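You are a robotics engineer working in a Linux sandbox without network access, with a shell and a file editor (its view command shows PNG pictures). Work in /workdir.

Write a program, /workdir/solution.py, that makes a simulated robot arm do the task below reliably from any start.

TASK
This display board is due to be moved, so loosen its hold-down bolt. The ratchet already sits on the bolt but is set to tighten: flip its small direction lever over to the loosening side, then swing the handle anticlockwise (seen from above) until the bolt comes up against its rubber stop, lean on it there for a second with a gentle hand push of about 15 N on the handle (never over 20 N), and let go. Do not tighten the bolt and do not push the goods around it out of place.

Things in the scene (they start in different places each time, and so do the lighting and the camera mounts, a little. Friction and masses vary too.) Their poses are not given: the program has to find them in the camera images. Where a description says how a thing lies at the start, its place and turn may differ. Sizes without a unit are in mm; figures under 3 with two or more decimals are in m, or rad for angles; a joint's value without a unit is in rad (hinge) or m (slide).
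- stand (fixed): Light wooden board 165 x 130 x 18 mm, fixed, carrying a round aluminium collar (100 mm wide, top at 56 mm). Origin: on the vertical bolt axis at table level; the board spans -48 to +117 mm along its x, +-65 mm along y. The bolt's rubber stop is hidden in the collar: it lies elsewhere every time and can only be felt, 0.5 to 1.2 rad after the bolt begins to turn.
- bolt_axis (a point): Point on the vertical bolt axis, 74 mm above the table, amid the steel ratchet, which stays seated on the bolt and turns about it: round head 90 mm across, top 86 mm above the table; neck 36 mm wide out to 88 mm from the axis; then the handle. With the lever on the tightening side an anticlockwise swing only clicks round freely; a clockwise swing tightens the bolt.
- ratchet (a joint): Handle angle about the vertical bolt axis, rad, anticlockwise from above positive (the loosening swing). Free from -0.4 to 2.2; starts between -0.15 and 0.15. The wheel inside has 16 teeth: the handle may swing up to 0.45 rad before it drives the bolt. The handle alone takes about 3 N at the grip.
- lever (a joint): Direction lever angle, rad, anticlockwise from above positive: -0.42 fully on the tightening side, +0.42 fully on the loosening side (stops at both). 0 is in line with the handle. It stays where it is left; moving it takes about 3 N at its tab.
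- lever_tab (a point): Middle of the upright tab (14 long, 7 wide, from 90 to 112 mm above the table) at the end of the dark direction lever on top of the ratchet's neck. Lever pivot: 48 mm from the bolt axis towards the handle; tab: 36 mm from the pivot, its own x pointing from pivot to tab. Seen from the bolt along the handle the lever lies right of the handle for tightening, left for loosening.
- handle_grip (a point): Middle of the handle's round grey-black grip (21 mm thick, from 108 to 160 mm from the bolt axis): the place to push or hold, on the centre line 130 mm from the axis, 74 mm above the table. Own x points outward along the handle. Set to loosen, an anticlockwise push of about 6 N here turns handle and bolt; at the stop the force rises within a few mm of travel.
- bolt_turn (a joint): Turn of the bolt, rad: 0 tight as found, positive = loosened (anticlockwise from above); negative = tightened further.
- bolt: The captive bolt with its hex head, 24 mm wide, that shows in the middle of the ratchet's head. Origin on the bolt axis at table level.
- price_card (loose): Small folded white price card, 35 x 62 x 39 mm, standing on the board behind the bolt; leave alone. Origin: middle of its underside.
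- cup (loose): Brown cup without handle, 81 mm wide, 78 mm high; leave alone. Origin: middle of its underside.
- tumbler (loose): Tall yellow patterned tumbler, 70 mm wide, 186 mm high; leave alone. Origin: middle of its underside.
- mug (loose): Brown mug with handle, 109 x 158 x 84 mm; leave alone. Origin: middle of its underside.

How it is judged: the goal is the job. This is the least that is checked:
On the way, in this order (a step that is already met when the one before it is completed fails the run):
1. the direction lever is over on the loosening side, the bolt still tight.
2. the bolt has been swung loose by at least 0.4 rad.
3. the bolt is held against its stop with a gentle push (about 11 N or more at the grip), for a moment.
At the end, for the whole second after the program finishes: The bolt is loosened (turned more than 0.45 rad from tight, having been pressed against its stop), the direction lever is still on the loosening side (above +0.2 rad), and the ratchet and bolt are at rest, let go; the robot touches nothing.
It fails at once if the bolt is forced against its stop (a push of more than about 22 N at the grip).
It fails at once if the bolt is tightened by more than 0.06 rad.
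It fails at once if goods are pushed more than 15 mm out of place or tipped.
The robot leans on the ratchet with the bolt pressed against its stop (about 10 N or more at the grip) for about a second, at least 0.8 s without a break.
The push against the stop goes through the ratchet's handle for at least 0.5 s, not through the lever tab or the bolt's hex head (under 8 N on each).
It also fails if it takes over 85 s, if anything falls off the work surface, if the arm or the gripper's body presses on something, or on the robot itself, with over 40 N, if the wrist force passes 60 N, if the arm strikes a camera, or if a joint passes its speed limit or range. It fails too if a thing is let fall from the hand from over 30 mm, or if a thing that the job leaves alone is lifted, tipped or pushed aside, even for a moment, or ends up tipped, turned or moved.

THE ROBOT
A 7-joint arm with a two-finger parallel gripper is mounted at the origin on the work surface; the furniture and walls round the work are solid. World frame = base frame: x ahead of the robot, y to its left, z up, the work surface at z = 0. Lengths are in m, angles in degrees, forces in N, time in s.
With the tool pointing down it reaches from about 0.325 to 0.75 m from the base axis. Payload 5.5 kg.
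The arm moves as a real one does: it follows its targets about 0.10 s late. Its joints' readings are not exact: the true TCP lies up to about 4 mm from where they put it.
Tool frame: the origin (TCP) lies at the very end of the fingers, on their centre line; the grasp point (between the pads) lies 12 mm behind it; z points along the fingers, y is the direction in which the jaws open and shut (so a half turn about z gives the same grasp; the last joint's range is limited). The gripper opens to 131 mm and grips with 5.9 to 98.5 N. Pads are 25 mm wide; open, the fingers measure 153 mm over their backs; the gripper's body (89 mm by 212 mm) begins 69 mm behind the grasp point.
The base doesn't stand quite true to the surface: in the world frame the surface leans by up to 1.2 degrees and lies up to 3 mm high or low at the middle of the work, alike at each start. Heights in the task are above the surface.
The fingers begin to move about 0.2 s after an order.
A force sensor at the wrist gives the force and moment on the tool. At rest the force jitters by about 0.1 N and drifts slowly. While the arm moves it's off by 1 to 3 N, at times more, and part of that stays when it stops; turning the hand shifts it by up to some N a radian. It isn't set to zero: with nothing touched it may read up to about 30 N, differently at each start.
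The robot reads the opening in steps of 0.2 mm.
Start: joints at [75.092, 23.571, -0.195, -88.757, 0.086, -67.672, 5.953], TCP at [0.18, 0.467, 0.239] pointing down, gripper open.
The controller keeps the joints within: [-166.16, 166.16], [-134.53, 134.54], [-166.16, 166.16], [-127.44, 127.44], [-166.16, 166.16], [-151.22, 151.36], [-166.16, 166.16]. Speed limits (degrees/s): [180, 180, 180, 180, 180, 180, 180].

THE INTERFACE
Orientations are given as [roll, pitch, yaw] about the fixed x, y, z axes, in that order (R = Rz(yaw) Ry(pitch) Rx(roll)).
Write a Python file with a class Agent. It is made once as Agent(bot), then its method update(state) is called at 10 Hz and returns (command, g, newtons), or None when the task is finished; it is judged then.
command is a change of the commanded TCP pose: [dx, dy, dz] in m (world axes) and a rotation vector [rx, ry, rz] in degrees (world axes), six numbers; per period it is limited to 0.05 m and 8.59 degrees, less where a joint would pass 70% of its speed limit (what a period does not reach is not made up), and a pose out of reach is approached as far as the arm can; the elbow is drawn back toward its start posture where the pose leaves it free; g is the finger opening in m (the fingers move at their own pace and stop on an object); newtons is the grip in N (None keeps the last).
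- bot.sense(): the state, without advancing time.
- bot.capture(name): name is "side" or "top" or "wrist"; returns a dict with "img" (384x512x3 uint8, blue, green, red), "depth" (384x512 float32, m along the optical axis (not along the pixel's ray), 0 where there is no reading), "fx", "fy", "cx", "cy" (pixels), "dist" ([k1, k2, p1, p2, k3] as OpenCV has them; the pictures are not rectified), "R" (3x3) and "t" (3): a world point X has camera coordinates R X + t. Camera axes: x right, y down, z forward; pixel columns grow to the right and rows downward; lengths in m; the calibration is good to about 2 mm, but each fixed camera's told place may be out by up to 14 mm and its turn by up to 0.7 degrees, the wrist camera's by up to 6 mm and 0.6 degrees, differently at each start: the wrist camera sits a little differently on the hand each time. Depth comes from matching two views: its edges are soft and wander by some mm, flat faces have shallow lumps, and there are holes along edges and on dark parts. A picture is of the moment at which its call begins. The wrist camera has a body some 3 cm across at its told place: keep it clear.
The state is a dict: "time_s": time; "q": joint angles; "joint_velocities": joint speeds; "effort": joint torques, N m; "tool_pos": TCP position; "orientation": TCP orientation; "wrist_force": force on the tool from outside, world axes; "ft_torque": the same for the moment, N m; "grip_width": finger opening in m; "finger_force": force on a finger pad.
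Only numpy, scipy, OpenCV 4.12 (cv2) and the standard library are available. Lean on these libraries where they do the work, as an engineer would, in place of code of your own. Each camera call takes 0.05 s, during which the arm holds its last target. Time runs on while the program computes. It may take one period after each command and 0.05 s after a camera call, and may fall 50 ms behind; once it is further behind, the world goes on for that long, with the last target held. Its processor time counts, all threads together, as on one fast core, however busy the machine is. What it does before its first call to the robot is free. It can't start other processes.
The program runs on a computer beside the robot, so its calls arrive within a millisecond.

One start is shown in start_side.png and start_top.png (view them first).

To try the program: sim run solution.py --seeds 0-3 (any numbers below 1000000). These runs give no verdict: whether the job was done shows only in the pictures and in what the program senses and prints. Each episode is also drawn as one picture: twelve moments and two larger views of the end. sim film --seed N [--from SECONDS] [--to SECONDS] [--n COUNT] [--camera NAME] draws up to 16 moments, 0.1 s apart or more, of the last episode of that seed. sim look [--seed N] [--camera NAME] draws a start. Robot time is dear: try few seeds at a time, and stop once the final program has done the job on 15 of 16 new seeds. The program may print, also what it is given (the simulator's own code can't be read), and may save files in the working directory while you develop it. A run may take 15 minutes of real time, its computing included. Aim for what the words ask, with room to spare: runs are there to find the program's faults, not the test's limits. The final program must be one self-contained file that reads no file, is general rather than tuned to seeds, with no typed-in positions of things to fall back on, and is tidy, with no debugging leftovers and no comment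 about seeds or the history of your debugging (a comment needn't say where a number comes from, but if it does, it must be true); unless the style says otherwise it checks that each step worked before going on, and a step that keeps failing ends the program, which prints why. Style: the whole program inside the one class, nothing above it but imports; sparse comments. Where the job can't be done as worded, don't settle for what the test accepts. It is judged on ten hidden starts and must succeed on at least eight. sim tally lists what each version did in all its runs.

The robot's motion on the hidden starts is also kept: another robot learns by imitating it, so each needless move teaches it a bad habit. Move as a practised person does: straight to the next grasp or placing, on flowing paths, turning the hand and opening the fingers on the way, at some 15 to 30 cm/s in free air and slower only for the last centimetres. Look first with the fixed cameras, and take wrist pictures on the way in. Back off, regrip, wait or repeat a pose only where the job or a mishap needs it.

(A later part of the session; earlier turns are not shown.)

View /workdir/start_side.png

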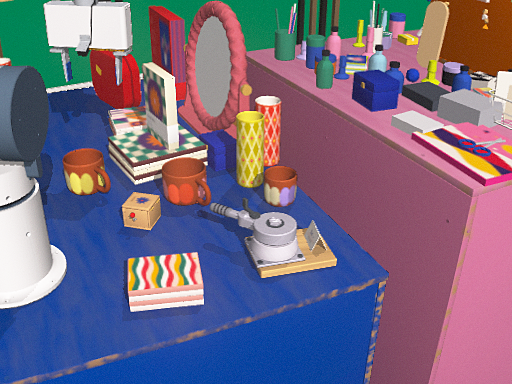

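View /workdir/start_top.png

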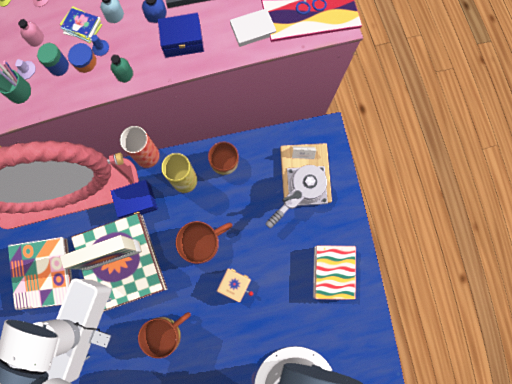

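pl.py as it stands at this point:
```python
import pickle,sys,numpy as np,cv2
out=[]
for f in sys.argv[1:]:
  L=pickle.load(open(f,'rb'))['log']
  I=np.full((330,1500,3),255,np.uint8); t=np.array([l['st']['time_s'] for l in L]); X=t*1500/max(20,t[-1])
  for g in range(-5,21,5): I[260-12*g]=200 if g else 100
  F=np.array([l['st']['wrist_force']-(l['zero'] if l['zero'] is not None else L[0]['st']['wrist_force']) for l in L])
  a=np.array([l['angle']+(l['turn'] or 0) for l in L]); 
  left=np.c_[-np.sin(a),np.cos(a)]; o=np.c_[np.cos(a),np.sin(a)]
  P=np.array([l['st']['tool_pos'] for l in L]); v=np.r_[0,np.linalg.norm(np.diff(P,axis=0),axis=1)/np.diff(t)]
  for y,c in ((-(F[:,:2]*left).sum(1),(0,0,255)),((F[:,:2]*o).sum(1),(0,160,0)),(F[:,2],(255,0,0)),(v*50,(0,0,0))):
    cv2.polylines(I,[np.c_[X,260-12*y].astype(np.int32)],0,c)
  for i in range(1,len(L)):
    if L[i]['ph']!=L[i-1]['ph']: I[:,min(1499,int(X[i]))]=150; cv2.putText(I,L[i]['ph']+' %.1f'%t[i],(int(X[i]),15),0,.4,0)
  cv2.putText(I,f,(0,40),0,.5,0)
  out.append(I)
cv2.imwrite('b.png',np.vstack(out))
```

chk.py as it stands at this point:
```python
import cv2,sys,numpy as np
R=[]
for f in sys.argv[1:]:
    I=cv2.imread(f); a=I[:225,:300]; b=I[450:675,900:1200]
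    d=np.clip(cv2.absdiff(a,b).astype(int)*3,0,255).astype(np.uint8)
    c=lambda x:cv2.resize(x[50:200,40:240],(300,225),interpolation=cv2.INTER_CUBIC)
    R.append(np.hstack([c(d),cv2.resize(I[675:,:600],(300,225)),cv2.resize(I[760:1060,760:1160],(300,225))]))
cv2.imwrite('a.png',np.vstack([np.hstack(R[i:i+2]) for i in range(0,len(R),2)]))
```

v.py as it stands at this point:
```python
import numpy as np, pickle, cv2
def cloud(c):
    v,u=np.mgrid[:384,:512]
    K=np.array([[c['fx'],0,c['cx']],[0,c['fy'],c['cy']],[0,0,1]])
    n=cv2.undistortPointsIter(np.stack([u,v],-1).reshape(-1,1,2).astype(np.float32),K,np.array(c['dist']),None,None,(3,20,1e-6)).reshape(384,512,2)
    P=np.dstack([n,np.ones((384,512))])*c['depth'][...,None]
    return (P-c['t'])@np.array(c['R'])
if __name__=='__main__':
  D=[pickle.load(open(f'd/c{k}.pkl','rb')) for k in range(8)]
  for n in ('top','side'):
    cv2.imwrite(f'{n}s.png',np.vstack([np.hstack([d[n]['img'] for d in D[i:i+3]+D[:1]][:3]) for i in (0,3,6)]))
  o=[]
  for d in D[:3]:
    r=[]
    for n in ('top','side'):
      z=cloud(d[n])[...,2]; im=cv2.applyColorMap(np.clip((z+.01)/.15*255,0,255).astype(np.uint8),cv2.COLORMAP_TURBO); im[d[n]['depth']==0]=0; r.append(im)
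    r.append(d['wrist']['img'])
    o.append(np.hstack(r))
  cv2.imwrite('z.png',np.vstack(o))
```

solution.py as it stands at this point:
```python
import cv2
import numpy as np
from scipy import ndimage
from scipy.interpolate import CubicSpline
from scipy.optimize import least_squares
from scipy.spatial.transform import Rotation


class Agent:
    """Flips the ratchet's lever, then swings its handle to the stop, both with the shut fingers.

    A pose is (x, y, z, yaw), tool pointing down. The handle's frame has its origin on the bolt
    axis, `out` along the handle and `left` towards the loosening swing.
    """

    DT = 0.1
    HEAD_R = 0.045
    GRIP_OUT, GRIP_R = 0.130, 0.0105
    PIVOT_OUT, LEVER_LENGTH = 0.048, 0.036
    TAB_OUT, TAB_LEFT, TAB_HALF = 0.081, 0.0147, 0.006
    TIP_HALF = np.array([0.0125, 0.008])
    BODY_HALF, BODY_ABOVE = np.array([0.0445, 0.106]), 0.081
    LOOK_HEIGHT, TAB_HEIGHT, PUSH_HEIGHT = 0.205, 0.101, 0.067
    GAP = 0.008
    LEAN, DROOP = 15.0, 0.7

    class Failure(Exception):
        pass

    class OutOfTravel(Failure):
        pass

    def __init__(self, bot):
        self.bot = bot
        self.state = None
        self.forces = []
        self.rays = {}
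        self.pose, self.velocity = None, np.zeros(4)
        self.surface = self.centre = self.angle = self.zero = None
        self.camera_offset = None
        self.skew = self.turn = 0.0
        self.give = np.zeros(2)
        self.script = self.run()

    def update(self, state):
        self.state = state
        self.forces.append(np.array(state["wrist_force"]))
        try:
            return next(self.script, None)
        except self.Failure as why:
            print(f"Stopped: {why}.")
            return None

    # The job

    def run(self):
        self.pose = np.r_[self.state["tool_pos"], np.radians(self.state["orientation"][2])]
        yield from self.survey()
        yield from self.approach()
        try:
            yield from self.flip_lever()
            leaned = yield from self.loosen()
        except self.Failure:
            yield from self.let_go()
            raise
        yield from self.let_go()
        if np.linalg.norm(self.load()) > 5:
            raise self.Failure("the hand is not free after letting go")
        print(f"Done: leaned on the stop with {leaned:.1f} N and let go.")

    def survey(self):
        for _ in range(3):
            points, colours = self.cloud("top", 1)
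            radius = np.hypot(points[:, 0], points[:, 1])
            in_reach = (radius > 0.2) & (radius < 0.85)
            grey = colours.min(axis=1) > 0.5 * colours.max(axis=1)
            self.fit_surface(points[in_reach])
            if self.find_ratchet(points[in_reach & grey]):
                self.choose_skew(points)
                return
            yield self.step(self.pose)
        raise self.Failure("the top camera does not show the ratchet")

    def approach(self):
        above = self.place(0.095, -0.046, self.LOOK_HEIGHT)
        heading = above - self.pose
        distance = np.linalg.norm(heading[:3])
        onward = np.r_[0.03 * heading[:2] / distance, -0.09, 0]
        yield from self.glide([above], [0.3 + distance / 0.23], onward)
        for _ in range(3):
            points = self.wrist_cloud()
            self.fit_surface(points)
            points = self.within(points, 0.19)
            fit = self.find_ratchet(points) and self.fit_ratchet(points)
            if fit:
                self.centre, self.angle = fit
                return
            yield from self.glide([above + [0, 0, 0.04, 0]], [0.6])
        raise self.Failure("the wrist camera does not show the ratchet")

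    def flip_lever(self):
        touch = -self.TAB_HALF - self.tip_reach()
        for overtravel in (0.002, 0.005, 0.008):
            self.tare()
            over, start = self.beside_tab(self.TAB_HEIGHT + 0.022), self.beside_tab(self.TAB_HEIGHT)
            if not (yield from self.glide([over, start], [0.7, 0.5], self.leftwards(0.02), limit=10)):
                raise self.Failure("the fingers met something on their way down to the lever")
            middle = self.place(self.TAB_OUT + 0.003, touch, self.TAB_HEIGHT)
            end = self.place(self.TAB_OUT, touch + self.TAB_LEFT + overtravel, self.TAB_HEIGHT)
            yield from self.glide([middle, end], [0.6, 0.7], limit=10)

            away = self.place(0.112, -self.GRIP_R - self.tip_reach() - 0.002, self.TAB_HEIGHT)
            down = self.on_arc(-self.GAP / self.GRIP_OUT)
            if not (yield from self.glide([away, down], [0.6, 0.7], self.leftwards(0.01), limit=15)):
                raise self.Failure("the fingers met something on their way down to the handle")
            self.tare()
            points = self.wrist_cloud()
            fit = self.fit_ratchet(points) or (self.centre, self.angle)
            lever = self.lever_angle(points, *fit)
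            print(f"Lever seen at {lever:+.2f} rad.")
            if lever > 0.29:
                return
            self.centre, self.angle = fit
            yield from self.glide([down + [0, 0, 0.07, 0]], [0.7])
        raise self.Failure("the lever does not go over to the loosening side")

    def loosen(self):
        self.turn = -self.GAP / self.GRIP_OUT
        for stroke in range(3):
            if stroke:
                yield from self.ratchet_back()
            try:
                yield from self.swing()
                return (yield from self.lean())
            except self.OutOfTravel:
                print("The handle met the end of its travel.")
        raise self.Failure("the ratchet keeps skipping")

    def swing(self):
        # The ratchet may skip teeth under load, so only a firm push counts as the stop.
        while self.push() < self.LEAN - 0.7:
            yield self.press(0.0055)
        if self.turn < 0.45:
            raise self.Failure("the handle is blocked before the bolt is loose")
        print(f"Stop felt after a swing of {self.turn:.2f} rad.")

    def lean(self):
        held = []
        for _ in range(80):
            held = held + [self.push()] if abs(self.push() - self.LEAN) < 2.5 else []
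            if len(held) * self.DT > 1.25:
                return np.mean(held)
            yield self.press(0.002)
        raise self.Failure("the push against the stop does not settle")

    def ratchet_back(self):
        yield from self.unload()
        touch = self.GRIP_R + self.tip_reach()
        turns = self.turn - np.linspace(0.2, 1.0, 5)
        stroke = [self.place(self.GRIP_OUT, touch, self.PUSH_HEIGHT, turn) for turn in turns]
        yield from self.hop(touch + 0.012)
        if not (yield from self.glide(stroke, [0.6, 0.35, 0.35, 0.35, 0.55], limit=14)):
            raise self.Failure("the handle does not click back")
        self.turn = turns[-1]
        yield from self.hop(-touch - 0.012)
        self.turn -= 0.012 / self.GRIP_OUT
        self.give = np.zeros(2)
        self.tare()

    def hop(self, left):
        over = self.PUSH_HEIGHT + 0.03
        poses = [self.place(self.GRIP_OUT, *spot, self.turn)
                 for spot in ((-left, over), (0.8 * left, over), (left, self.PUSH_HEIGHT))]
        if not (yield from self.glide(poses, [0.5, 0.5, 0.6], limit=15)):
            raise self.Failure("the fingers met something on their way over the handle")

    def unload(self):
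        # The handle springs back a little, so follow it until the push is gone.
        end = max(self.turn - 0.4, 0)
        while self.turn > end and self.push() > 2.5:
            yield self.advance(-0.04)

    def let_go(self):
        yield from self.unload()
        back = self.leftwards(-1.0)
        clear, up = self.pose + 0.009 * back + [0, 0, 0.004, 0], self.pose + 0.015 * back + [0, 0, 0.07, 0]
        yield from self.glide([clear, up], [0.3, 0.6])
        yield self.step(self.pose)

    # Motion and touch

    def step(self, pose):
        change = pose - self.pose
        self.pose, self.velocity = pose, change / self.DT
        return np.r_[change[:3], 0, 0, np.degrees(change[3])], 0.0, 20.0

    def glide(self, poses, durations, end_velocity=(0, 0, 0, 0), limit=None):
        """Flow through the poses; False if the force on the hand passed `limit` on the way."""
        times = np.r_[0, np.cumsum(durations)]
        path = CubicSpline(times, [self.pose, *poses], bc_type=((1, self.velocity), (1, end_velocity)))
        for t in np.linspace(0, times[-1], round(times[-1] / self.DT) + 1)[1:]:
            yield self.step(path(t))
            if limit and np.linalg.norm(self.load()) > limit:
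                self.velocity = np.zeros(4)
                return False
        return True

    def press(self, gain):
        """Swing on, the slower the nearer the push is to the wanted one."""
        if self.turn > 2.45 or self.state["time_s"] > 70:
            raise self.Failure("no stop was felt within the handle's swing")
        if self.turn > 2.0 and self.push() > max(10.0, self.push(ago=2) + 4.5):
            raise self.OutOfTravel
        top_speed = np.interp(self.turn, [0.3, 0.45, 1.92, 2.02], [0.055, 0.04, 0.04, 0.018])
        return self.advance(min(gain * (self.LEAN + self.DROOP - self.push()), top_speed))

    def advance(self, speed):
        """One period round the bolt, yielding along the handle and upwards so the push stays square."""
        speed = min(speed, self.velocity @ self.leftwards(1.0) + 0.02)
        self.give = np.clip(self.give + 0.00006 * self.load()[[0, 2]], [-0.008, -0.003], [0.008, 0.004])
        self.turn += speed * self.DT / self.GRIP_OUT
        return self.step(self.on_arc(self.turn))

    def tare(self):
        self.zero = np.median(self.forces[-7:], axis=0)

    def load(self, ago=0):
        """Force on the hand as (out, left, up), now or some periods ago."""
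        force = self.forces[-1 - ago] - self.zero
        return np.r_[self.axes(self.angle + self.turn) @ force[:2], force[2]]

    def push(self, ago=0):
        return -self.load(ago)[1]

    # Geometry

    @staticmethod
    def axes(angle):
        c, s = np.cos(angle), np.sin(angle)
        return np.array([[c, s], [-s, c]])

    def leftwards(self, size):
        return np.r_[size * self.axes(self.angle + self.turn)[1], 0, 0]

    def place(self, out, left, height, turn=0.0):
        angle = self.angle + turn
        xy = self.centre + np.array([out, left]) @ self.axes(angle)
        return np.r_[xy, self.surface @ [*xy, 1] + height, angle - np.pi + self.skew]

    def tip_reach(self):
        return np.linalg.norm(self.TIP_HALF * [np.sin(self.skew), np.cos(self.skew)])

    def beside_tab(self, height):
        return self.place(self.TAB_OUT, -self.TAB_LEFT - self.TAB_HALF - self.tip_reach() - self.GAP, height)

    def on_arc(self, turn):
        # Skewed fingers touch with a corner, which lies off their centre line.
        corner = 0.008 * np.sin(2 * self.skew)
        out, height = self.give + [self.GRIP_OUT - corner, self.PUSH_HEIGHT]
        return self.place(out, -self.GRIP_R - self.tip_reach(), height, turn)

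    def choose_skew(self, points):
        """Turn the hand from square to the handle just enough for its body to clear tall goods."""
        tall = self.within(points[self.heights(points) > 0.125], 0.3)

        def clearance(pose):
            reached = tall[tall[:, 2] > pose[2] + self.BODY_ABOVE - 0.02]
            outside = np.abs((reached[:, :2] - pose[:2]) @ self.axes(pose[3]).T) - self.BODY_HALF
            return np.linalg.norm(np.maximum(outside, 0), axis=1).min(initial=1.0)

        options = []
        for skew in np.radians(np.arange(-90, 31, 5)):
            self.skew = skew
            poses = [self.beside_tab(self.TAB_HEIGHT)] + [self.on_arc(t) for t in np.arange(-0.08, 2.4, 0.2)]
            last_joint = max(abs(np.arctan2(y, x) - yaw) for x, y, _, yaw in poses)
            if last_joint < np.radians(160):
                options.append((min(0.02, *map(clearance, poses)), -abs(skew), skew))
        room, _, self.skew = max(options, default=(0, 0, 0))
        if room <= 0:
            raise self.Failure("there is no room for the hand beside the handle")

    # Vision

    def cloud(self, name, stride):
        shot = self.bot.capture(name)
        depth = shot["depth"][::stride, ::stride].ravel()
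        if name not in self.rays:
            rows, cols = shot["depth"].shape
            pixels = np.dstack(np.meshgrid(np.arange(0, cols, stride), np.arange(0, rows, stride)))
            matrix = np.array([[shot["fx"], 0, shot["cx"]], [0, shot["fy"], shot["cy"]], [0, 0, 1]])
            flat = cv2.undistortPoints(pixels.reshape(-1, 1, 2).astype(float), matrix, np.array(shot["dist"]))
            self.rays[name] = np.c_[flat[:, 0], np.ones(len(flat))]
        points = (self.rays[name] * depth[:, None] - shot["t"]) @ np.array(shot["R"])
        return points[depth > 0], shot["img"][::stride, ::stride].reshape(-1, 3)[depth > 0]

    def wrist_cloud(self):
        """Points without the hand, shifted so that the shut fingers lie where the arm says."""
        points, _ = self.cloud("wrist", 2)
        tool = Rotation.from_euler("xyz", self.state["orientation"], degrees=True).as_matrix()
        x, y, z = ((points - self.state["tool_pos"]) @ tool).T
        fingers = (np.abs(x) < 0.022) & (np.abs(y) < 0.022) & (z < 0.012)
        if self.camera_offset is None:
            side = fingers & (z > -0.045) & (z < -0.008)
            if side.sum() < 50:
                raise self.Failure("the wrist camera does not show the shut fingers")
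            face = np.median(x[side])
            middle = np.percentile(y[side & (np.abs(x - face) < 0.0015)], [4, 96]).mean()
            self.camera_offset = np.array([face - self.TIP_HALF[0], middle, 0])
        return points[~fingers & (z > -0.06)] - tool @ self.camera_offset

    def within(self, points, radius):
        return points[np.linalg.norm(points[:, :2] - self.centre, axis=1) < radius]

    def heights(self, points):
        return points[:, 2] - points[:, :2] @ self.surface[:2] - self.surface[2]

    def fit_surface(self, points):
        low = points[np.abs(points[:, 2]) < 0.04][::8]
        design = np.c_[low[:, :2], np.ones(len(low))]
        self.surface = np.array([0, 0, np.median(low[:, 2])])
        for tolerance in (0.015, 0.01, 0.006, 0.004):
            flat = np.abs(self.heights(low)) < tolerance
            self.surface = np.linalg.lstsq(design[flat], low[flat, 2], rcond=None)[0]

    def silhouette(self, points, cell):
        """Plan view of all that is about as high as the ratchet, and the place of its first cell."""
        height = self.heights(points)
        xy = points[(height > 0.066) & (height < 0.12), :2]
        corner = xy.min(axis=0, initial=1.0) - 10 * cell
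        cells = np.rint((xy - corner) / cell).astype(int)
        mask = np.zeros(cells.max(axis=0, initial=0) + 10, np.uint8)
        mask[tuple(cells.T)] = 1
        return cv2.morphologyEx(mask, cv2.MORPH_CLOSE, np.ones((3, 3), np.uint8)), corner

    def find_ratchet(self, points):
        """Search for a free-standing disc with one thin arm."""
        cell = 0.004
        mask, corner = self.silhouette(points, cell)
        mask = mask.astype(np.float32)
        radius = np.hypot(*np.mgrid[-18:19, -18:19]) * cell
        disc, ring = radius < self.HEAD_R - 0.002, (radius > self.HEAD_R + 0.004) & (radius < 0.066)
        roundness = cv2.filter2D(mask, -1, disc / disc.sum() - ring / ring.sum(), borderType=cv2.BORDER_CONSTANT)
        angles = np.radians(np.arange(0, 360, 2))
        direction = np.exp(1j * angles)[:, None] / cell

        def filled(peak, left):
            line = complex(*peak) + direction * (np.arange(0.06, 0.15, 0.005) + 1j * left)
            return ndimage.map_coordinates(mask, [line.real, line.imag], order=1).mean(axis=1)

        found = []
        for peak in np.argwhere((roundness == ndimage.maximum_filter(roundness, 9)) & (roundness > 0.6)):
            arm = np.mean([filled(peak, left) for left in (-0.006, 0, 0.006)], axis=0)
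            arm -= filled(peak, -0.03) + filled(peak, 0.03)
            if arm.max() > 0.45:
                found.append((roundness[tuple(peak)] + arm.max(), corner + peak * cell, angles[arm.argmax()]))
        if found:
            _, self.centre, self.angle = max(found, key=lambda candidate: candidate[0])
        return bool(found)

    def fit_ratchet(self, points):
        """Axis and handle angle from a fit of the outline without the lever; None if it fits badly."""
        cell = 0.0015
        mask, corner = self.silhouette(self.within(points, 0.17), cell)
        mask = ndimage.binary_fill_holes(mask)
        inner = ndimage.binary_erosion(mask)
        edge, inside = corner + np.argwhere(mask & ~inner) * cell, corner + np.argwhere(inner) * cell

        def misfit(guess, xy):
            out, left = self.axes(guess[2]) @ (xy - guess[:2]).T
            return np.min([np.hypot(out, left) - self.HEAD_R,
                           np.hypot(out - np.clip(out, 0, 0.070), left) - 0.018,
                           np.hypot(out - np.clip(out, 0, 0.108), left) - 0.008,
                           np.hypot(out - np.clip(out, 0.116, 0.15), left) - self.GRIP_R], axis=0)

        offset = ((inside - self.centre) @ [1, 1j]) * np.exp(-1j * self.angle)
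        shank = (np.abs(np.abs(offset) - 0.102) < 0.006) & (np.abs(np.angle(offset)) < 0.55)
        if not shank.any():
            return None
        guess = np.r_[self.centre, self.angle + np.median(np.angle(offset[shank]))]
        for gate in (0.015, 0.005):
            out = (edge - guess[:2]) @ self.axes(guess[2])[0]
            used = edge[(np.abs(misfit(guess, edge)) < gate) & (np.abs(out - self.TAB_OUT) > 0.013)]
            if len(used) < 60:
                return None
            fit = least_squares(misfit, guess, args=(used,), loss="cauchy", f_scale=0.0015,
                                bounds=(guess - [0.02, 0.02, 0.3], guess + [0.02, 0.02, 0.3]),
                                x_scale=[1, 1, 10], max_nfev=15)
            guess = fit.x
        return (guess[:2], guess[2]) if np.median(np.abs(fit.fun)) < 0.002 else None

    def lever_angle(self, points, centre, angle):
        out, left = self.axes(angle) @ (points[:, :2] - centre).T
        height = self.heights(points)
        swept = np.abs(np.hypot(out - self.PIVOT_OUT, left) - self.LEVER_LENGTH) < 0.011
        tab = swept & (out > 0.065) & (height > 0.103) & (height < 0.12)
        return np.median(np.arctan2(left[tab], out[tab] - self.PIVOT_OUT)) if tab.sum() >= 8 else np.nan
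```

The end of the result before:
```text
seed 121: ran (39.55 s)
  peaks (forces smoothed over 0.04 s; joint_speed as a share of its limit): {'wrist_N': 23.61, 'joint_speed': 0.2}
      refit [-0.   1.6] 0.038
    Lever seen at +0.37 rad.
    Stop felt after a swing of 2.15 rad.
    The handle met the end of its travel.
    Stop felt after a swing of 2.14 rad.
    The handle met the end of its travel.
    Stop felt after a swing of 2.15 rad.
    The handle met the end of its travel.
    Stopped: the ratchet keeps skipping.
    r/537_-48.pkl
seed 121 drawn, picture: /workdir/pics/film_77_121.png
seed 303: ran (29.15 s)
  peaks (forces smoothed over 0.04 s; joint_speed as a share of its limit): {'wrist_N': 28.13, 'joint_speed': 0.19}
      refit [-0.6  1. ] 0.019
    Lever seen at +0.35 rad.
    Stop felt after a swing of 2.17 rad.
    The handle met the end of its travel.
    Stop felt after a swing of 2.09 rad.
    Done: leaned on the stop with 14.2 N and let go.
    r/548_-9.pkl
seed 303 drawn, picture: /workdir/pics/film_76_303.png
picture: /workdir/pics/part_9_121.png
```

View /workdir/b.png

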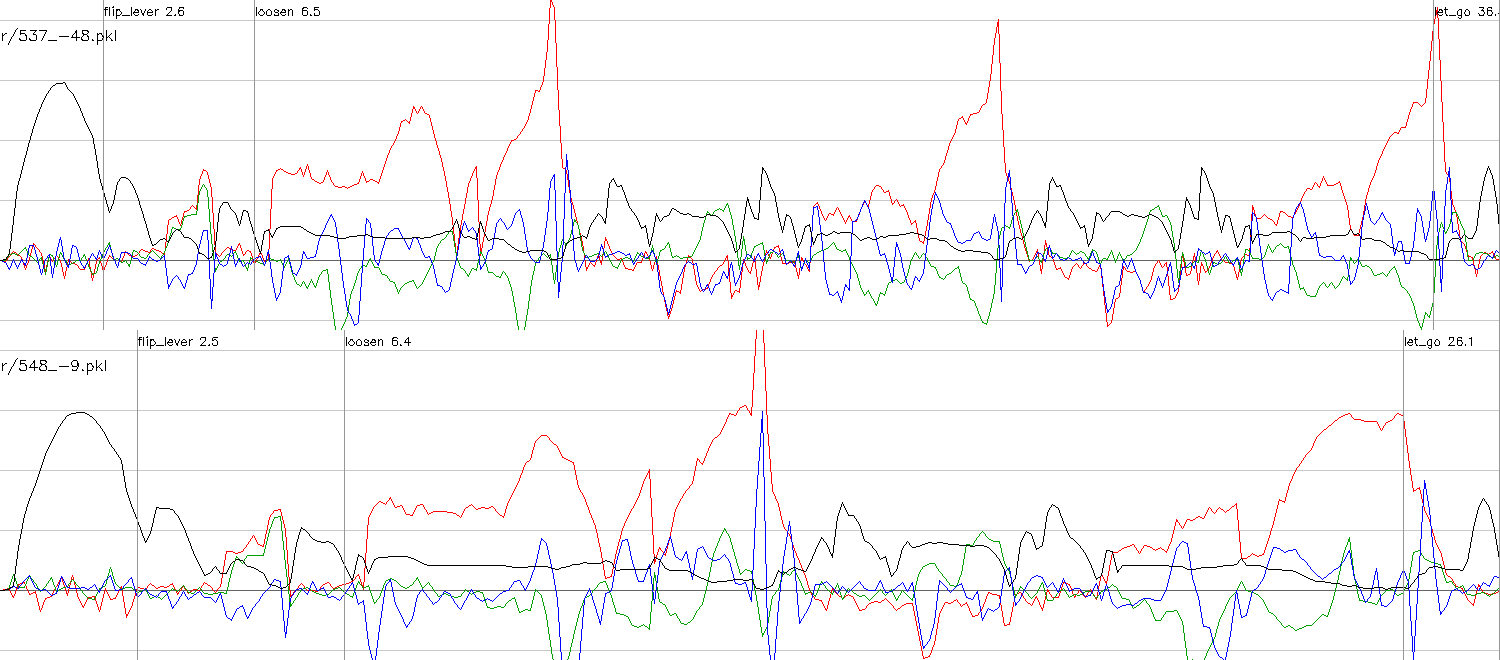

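```bash
cd /workdir; python3 - <<'E'
s=open('solution.py').read()
def rep(a,b):
    global s
    assert s.count(a)==1,a
    s=s.replace(a,b)
rep("turns = self.turn - np.linspace(0.2, 1.0, 5)","turns = np.linspace(self.turn, 0.35, 7)[1:]")
rep("[0.6, 0.35, 0.35, 0.35, 0.55]","[0.8, 0.4, 0.4, 0.4, 0.4, 0.6]")
rep("""        top_speed = np.interp(self.turn, [0.3, 0.45, 1.92, 2.02], [0.055, 0.04, 0.04, 0.018])
""","""        # Slower where the stop may lie, slowest where the handle's travel may end.
        top_speed = np.interp(self.turn, [0.3, 0.45, 1.95, 2.08], [0.055, 0.04, 0.04, 0.013])
        if self.turn > 2.08:
            gain = min(gain, 0.0025)
""")
rep("self.push(ago=2) + 4.5","self.push(ago=2) + 3.5")
rep("if self.turn > 2.0 and self.push()","if self.turn > 2.05 and self.push()")
open('solution.py','w').write(s)
E
rm r/*; cat solution.py dbg.txt force.txt > dev2.py;  cat solution.py dbg.txt > dev.py; (sim run dev2.py --seeds 121; mv r/537_-48.pkl r/forced.pkl; sim run dev.py --seeds 121; sim run dev.py --seeds 303) | grep -v "printed\|cpu\|1 run" | cut -c1-300; python3 pl.py r/*
```

View /workdir/b.png

```text
seed 121: ran (29.25 s)
  peaks (forces smoothed over 0.04 s; joint_speed as a share of its limit): {'wrist_N': 20.51, 'joint_speed': 0.22}
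      refit [-0.   1.6] 0.038
    Lever seen at +0.37 rad.
    Stop felt after a swing of 2.14 rad.
    The handle met the end of its travel.
    Stop felt after a swing of 1.35 rad.
    Done: leaned on the stop with 14.7 N and let go.
    r/537_-48.pkl
seed 121 drawn, picture: /workdir/pics/film_78_121.png
seed 121: ran (18.45 s)
  peaks (forces smoothed over 0.04 s; joint_speed as a share of its limit): {'wrist_N': 15.69, 'joint_speed': 0.2}
      refit [-0.   1.6] 0.038
    Lever seen at +0.37 rad.
    Stop felt after a swing of 2.11 rad.
    Done: leaned on the stop with 15.4 N and let go.
    r/537_-48.pkl
seed 121 drawn, picture: /workdir/pics/film_79_121.png
seed 303: ran (19.45 s)
  peaks (forces smoothed over 0.04 s; joint_speed as a share of its limit): {'wrist_N': 16.39, 'joint_speed': 0.18}
      refit [-0.6  1. ] 0.019
    Lever seen at +0.35 rad.
    Stop felt after a swing of 2.11 rad.
    Done: leaned on the stop with 14.9 N and let go.
    r/548_-9.pkl
seed 303 drawn, picture: /workdir/pics/film_80_303.png
```

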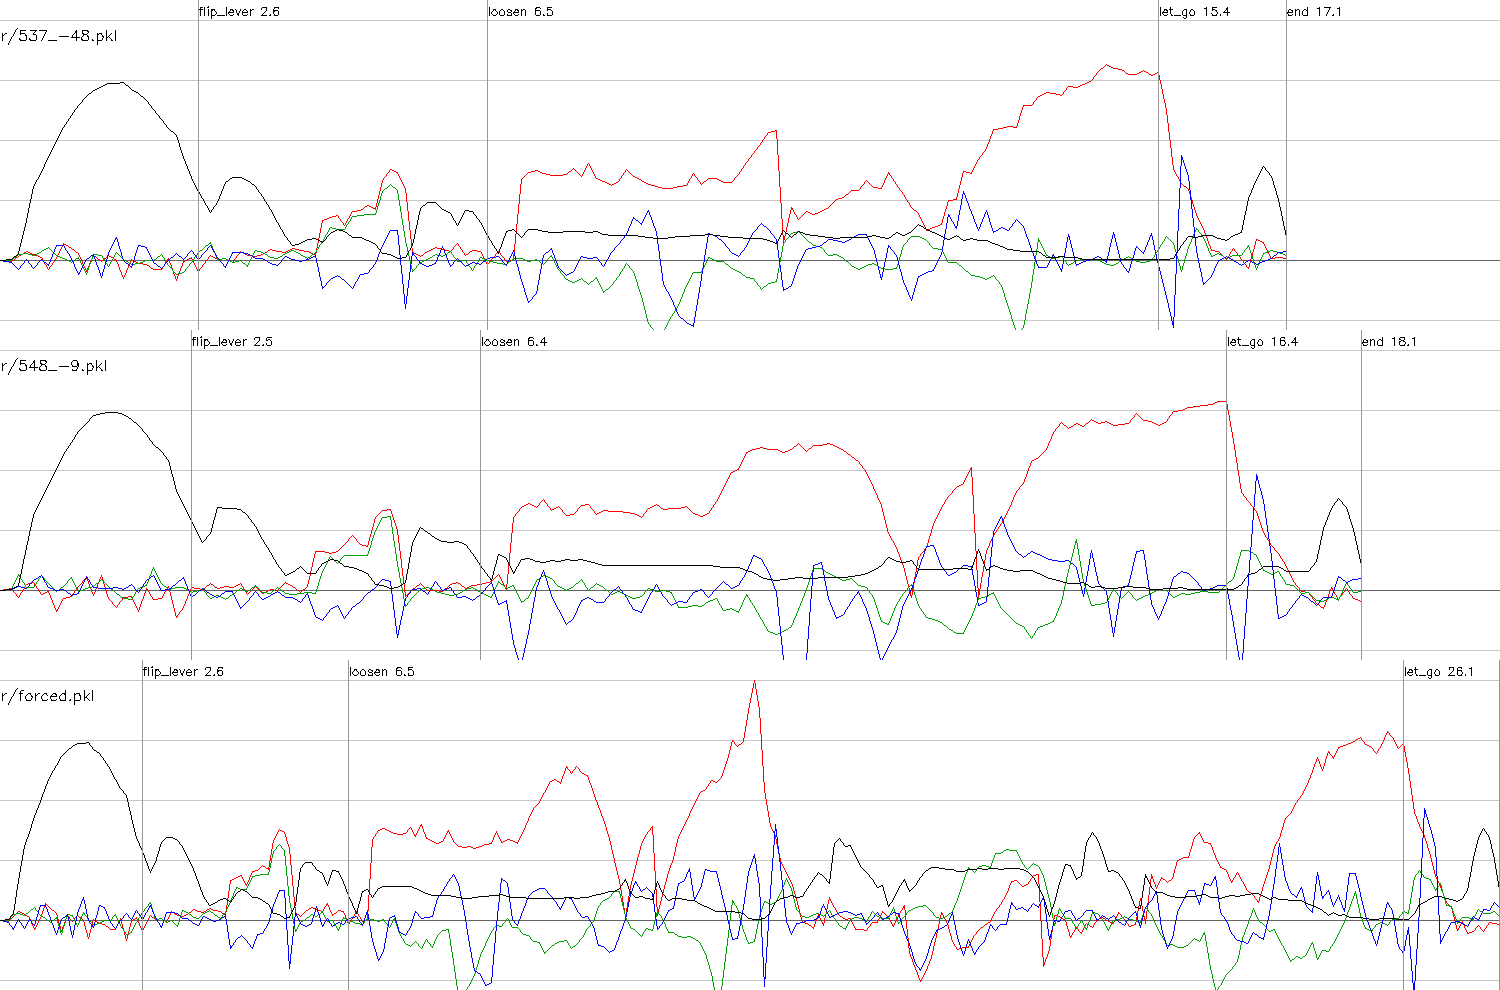

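```bash
cd /workdir; sim run solution.py --seeds 500-507 | grep -v "printed\|drawn"
```

```text
seed 500: ran (17.62 s, 0.07 s of it while the program computed)
  peaks (forces smoothed over 0.04 s; joint_speed as a share of its limit): {'wrist_N': 13.92, 'joint_speed': 0.19}
    Lever seen at +0.38 rad.
    Stop felt after a swing of 2.02 rad.
    Done: leaned on the stop with 14.5 N and let go.
seed 501: ran (17.1 s, 0.05 s of it while the program computed)
  peaks (forces smoothed over 0.04 s; joint_speed as a share of its limit): {'wrist_N': 16.55, 'joint_speed': 0.18}
    Lever seen at +0.37 rad.
    Stop felt after a swing of 1.93 rad.
    Done: leaned on the stop with 15.4 N and let go.
seed 502: ran (17.51 s, 0.06 s of it while the program computed)
  peaks (forces smoothed over 0.04 s; joint_speed as a share of its limit): {'wrist_N': 14.65, 'joint_speed': 0.18}
    Lever seen at +0.37 rad.
    Stop felt after a swing of 2.05 rad.
    Done: leaned on the stop with 14.6 N and let go.
seed 503: ran (18.22 s, 0.07 s of it while the program computed)
  peaks (forces smoothed over 0.04 s; joint_speed as a share of its limit): {'wrist_N': 15.6, 'joint_speed': 0.2}
    Lever seen at +0.38 rad.
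    Stop felt after a swing of 2.11 rad.
    Done: leaned on the stop with 15.6 N and let go.
seed 504: ran (17.55 s)
  peaks (forces smoothed over 0.04 s; joint_speed as a share of its limit): {'wrist_N': 14.71, 'joint_speed': 0.2}
    Lever seen at +0.41 rad.
    Stop felt after a swing of 1.98 rad.
    Done: leaned on the stop with 14.5 N and let go.
seed 505: ran (17.62 s, 0.07 s of it while the program computed)
  peaks (forces smoothed over 0.04 s; joint_speed as a share of its limit): {'wrist_N': 16.0, 'joint_speed': 0.18}
    Lever seen at +0.36 rad.
    Stop felt after a swing of 2.08 rad.
    Done: leaned on the stop with 15.0 N and let go.
seed 506: ran (28.9 s, 0.05 s of it while the program computed)
  peaks (forces smoothed over 0.04 s; joint_speed as a share of its limit): {'wrist_N': 15.75, 'joint_speed': 0.23}
    Lever seen at +0.36 rad.
    The handle met the end of its travel.
    Stop felt after a swing of 1.43 rad.
    Done: leaned on the stop with 15.3 N and let go.
seed 507: ran (15.35 s)
  peaks (forces smoothed over 0.04 s; joint_speed as a share of its limit): {'wrist_N': 15.87, 'joint_speed': 0.17}
    Lever seen at +0.36 rad.
    Stop felt after a swing of 1.45 rad.
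    Done: leaned on the stop with 14.6 N and let go.
8 run
```

```bash
cd /workdir; sim run solution.py --seeds 508-515 | grep -v "printed\|drawn"; python3 chk.py $(ls pics/film_*_50[0-7].png); cp a.png c.png; python3 chk.py $(ls pics/film_*_50[89].png pics/film_*_51[0-5].png); ls pics/film_*_506.png; cp pics/film_*_506.png b.png
```

View /workdir/c.png

View /workdir/a.png

```text
seed 508: ran (16.95 s)
  peaks (forces smoothed over 0.04 s; joint_speed as a share of its limit): {'wrist_N': 15.86, 'joint_speed': 0.16}
    Lever seen at +0.39 rad.
    Stop felt after a swing of 2.02 rad.
    Done: leaned on the stop with 14.7 N and let go.
seed 509: ran (15.95 s)
  peaks (forces smoothed over 0.04 s; joint_speed as a share of its limit): {'wrist_N': 16.64, 'joint_speed': 0.2}
    Lever seen at +0.38 rad.
    Stop felt after a swing of 1.68 rad.
    Done: leaned on the stop with 14.8 N and let go.
seed 510: ran (17.95 s)
  peaks (forces smoothed over 0.04 s; joint_speed as a share of its limit): {'wrist_N': 1.8, 'joint_speed': 0.29}
    Lever seen at +nan rad.
    Lever seen at +nan rad.
    Lever seen at +nan rad.
    Stopped: the lever does not go over to the loosening side.
seed 511: ran (17.1 s, 0.05 s of it while the program computed)
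  peaks (forces smoothed over 0.04 s; joint_speed as a share of its limit): {'wrist_N': 15.93, 'joint_speed': 0.21}
    Lever seen at +0.37 rad.
    Stop felt after a swing of 1.83 rad.
    Done: leaned on the stop with 14.8 N and let go.
seed 512: ran (16.85 s)
  peaks (forces smoothed over 0.04 s; joint_speed as a share of its limit): {'wrist_N': 16.63, 'joint_speed': 0.18}
    Lever seen at +0.37 rad.
    Stop felt after a swing of 1.92 rad.
    Done: leaned on the stop with 14.7 N and let go.
seed 513: ran (15.91 s, 0.06 s of it while the program computed)
  peaks (forces smoothed over 0.04 s; joint_speed as a share of its limit): {'wrist_N': 16.26, 'joint_speed': 0.18}
    Lever seen at +0.38 rad.
    Stop felt after a swing of 1.54 rad.
    Done: leaned on the stop with 14.3 N and let go.
seed 514: ran (16.95 s)
  peaks (forces smoothed over 0.04 s; joint_speed as a share of its limit): {'wrist_N': 16.4, 'joint_speed': 0.2}
    Lever seen at +0.36 rad.
    Stop felt after a swing of 1.75 rad.
    Done: leaned on the stop with 14.7 N and let go.
seed 515: ran (17.65 s)
  peaks (forces smoothed over 0.04 s; joint_speed as a share of its limit): {'wrist_N': 15.94, 'joint_speed': 0.19}
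    Lever seen at +0.38 rad.
    Stop felt after a swing of 2.02 rad.
    Done: leaned on the stop with 13.7 N and let go.
8 run
pics/film_88_506.png
```

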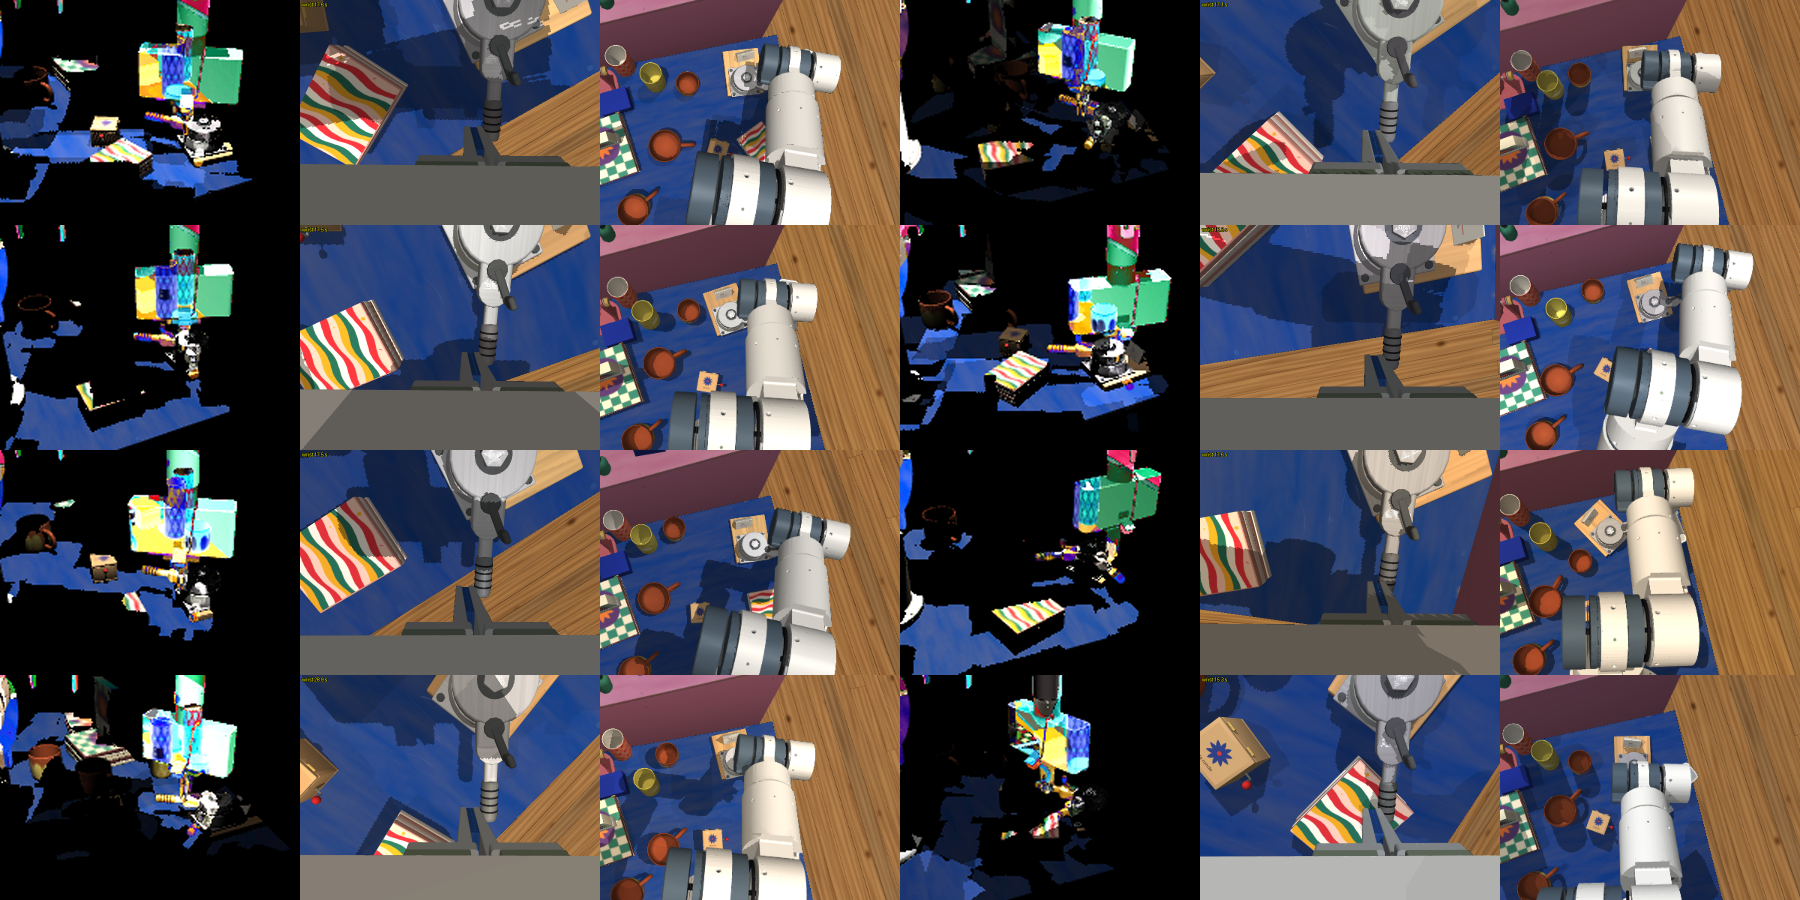

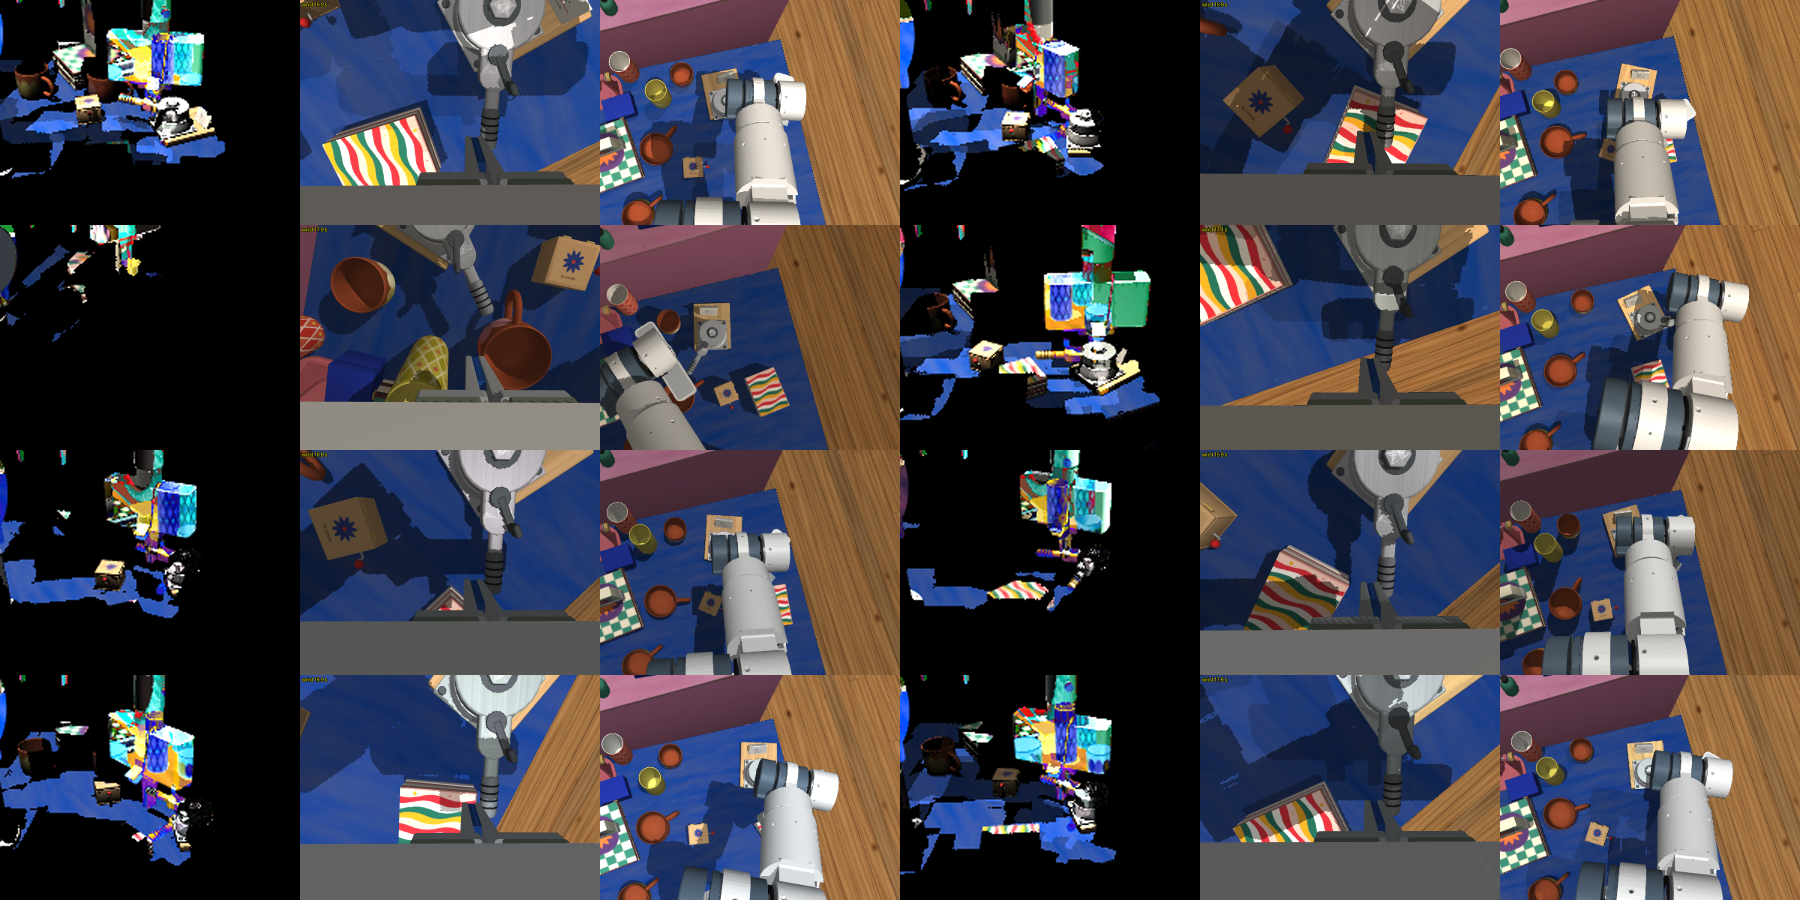

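```bash
cd /workdir; rm r/*; cat > stop.txt <<'E'

Dbg=Agent
class Agent(Dbg):
    def flip_lever(s):
        s.tare(); print(s.surface); raise s.Failure('diagnostic')
        yield
    def let_go(s):
        return
        yield
E
cat solution.py dbg.txt stop.txt > dev2.py; sim run dev2.py --seeds 510 | cut -c1-200; python3 - <<'E'
import pickle,glob,numpy as np,cv2
from v import cloud
d=pickle.load(open(glob.glob('r/*')[0],'rb')); R=[]
for n,c,st in d['caps'][:2]:
    z=cloud(c)[...,2]; im=cv2.applyColorMap(np.clip((z+.02)/.15*255,0,255).astype(np.uint8),cv2.COLORMAP_TURBO); im[c['depth']==0]=0; R.append(np.hstack([c['img'],im]))
cv2.imwrite('a.png',np.vstack(R))
E
```

View /workdir/a.png

```text
seed 510: ran (3.36 s, 0.06 s of it while the program computed)
  peaks (forces smoothed over 0.04 s; joint_speed as a share of its limit): {'wrist_N': 1.8, 'joint_speed': 0.29}
  printed:
    0.00 approach cpu 0.159 c [0.4894 0.1225] a 2.618 skew -35 off None lever None
    [ 0.00731126 -0.02068797 -0.00014981]
    Stopped: diagnostic.
    2.01 end cpu 0.061 c [0.4837 0.1233] a 2.633 skew -35 off [0.6 2.8 0. ] lever None
    r/489_122.pkl
seed 510 drawn, picture: /workdir/pics/film_97_510.png
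1 run
```

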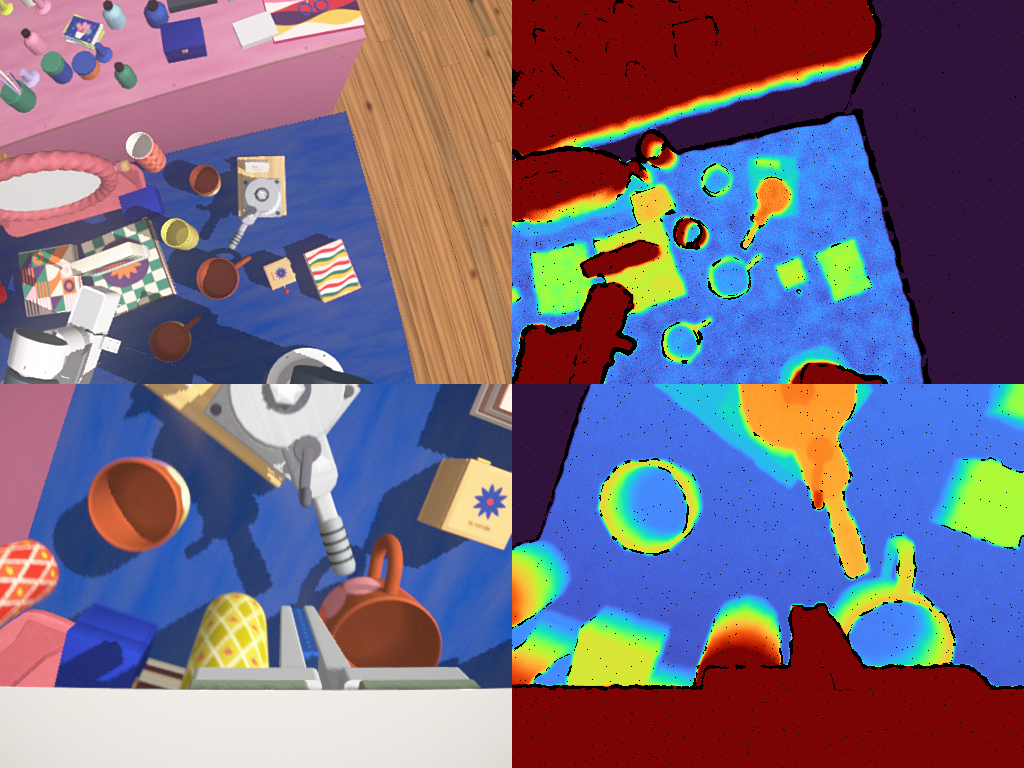

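```bash
cd /workdir; python3 - <<'E'
import pickle,glob,numpy as np
np.set_printoptions(precision=3,suppress=True,linewidth=200)
L=pickle.load(open(glob.glob('r/*')[0],'rb'))['log']
for l in L: print(l['pose'][:3],'%.1f'%np.degrees(l['pose'][3]),l['st']['tool_pos'],l['st']['orientation'].round(1),l['st']['q'].round(0))
for f in glob.glob('old/5*')+glob.glob('old/4*'):
    L=pickle.load(open(f,'rb'))['log']; e=(np.degrees(L[-1]['pose'][3])-L[-1]['st']['orientation'][2]+180)%360-180
    print(f,'yaw err %.1f'%e,(L[-1]['pose'][:3]-L[-1]['st']['tool_pos']))
E
```

```text
[0.181 0.465 0.238] 67.9 [0.179 0.467 0.238] [-179.9    0.    69. ] [ 75.  24.  -0. -89.   0. -68.   6.]
[0.186 0.459 0.239] 64.8 [0.179 0.467 0.238] [-179.9    0.    68.9] [ 75.  24.  -0. -89.   0. -68.   6.]
[0.195 0.45  0.24 ] 60.0 [0.18  0.466 0.239] [-180.    -0.    67.8] [ 75.  24.  -0. -89.   0. -68.   7.]
[0.206 0.439 0.241] 53.6 [0.186 0.462 0.241] [-180.    -0.2   64.7] [ 75.  23.  -1. -89.   1. -68.   9.]
[0.22  0.425 0.242] 46.0 [0.195 0.453 0.242] [-180.    -0.2   59.8] [ 75.  23.  -3. -89.   1. -68.  12.]
[0.236 0.409 0.243] 37.3 [0.207 0.441 0.243] [-179.9   -0.2   53.5] [ 74.  23.  -4. -89.   2. -67.  16.]
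[0.253 0.391 0.244] 27.8 [0.221 0.427 0.244] [-179.9   -0.2   45.9] [ 73.  23.  -6. -90.   3. -67.  21.]
[0.271 0.373 0.244] 17.7 [0.236 0.411 0.245] [-179.9   -0.2   37.5] [ 72.  23.  -8. -90.   3. -67.  26.]
[0.29  0.353 0.245] 7.3 [0.254 0.394 0.246] [-179.9   -0.2   28.9] [ 71.  23. -10. -90.   4. -67.  31.]
[0.309 0.333 0.245] -3.3 [0.272 0.375 0.247] [-179.8   -0.3   20.3] [ 69.  23. -12. -91.   5. -67.  36.]
[0.328 0.314 0.244] -13.8 [0.292 0.356 0.25 ] [-179.6   -0.4   11.7] [ 68.  23. -14. -91.   6. -67.  40.]
[0.347 0.295 0.243] -23.9 [0.31  0.335 0.249] [-179.6   -0.2    3.1] [ 65.  23. -16. -91.   7. -67.  45.]
[0.365 0.276 0.241] -33.4 [0.329 0.315 0.248] [-179.7   -0.1   -5.5] [ 63.  24. -18. -90.   8. -67.  49.]
[0.381 0.26  0.238] -42.1 [0.347 0.296 0.247] [-179.6   -0.1  -14.1] [ 60.  24. -19. -90.   9. -67.  54.]
[0.396 0.244 0.235] -49.7 [0.365 0.278 0.245] [-179.7   -0.   -22.8] [ 58.  25. -20. -89.  10. -67.  58.]
[0.409 0.232 0.23 ] -56.0 [0.382 0.261 0.242] [-179.7    0.   -31.2] [ 56.  27. -22. -88.  10. -67.  63.]
[0.419 0.221 0.224] -60.9 [0.397 0.246 0.238] [-179.7    0.   -38.7] [ 53.  28. -22. -88.  11. -67.  68.]
[0.426 0.214 0.218] -63.9 [0.409 0.233 0.233] [-179.7    0.1  -44.9] [ 51.  29. -23. -87.  12. -66.  71.]
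[0.43  0.21  0.209] -65.0 [0.419 0.223 0.227] [-179.7    0.1  -49.7] [ 49.  30. -23. -87.  12. -66.  74.]
[0.43  0.21  0.209] -65.0 [0.428 0.214 0.222] [-179.6   -0.1  -52.9] [ 48.  30. -23. -87.  12. -65.  75.]
old/529_19.pkl yaw err 0.1 [-0. -0. -0.]
old/577_-29.pkl yaw err -0.2 [-0.001 -0.    -0.   ]
old/532_62.pkl yaw err -15.4 [ 0.    -0.     0.001]
old/592_26.pkl yaw err -0.0 [-0.001  0.    -0.   ]
old/527_-55.pkl yaw err 0.1 [-0.    -0.001 -0.   ]
old/549_-59.pkl yaw err -0.0 [-0.001  0.001 -0.   ]
old/574_-34.pkl yaw err -0.0 [-0.001  0.    -0.   ]
old/543_-68.pkl yaw err -0.2 [-0.001 -0.001 -0.   ]
old/540_154.pkl yaw err -37.4 [-0.001  0.    -0.   ]
old/513_-51.pkl yaw err 0.1 [ 0.    -0.001  0.001]
old/537_-48.pkl yaw err -0.1 [-0.001 -0.    -0.   ]
old/587_-1.pkl yaw err -0.1 [-0.     0.001  0.   ]
old/550_94.pkl yaw err -17.5 [-0.001  0.    -0.   ]
old/550_94.pkl.~1~ yaw err 0.0 [-0.001  0.     0.   ]
old/577_-47.pkl yaw err -0.0 [-0.001  0.    -0.   ]
old/548_-9.pkl.~1~ yaw err 0.0 [-0.001 -0.     0.001]
old/558_-65.pkl.~1~ yaw err 0.1 [-0.001  0.    -0.   ]
old/558_-65.pkl yaw err -0.3 [-0.001 -0.     0.   ]
old/531_15.pkl yaw err 0.1 [-0. -0. -0.]
old/548_-9.pkl yaw err 0.0 [-0. -0. -0.]
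```

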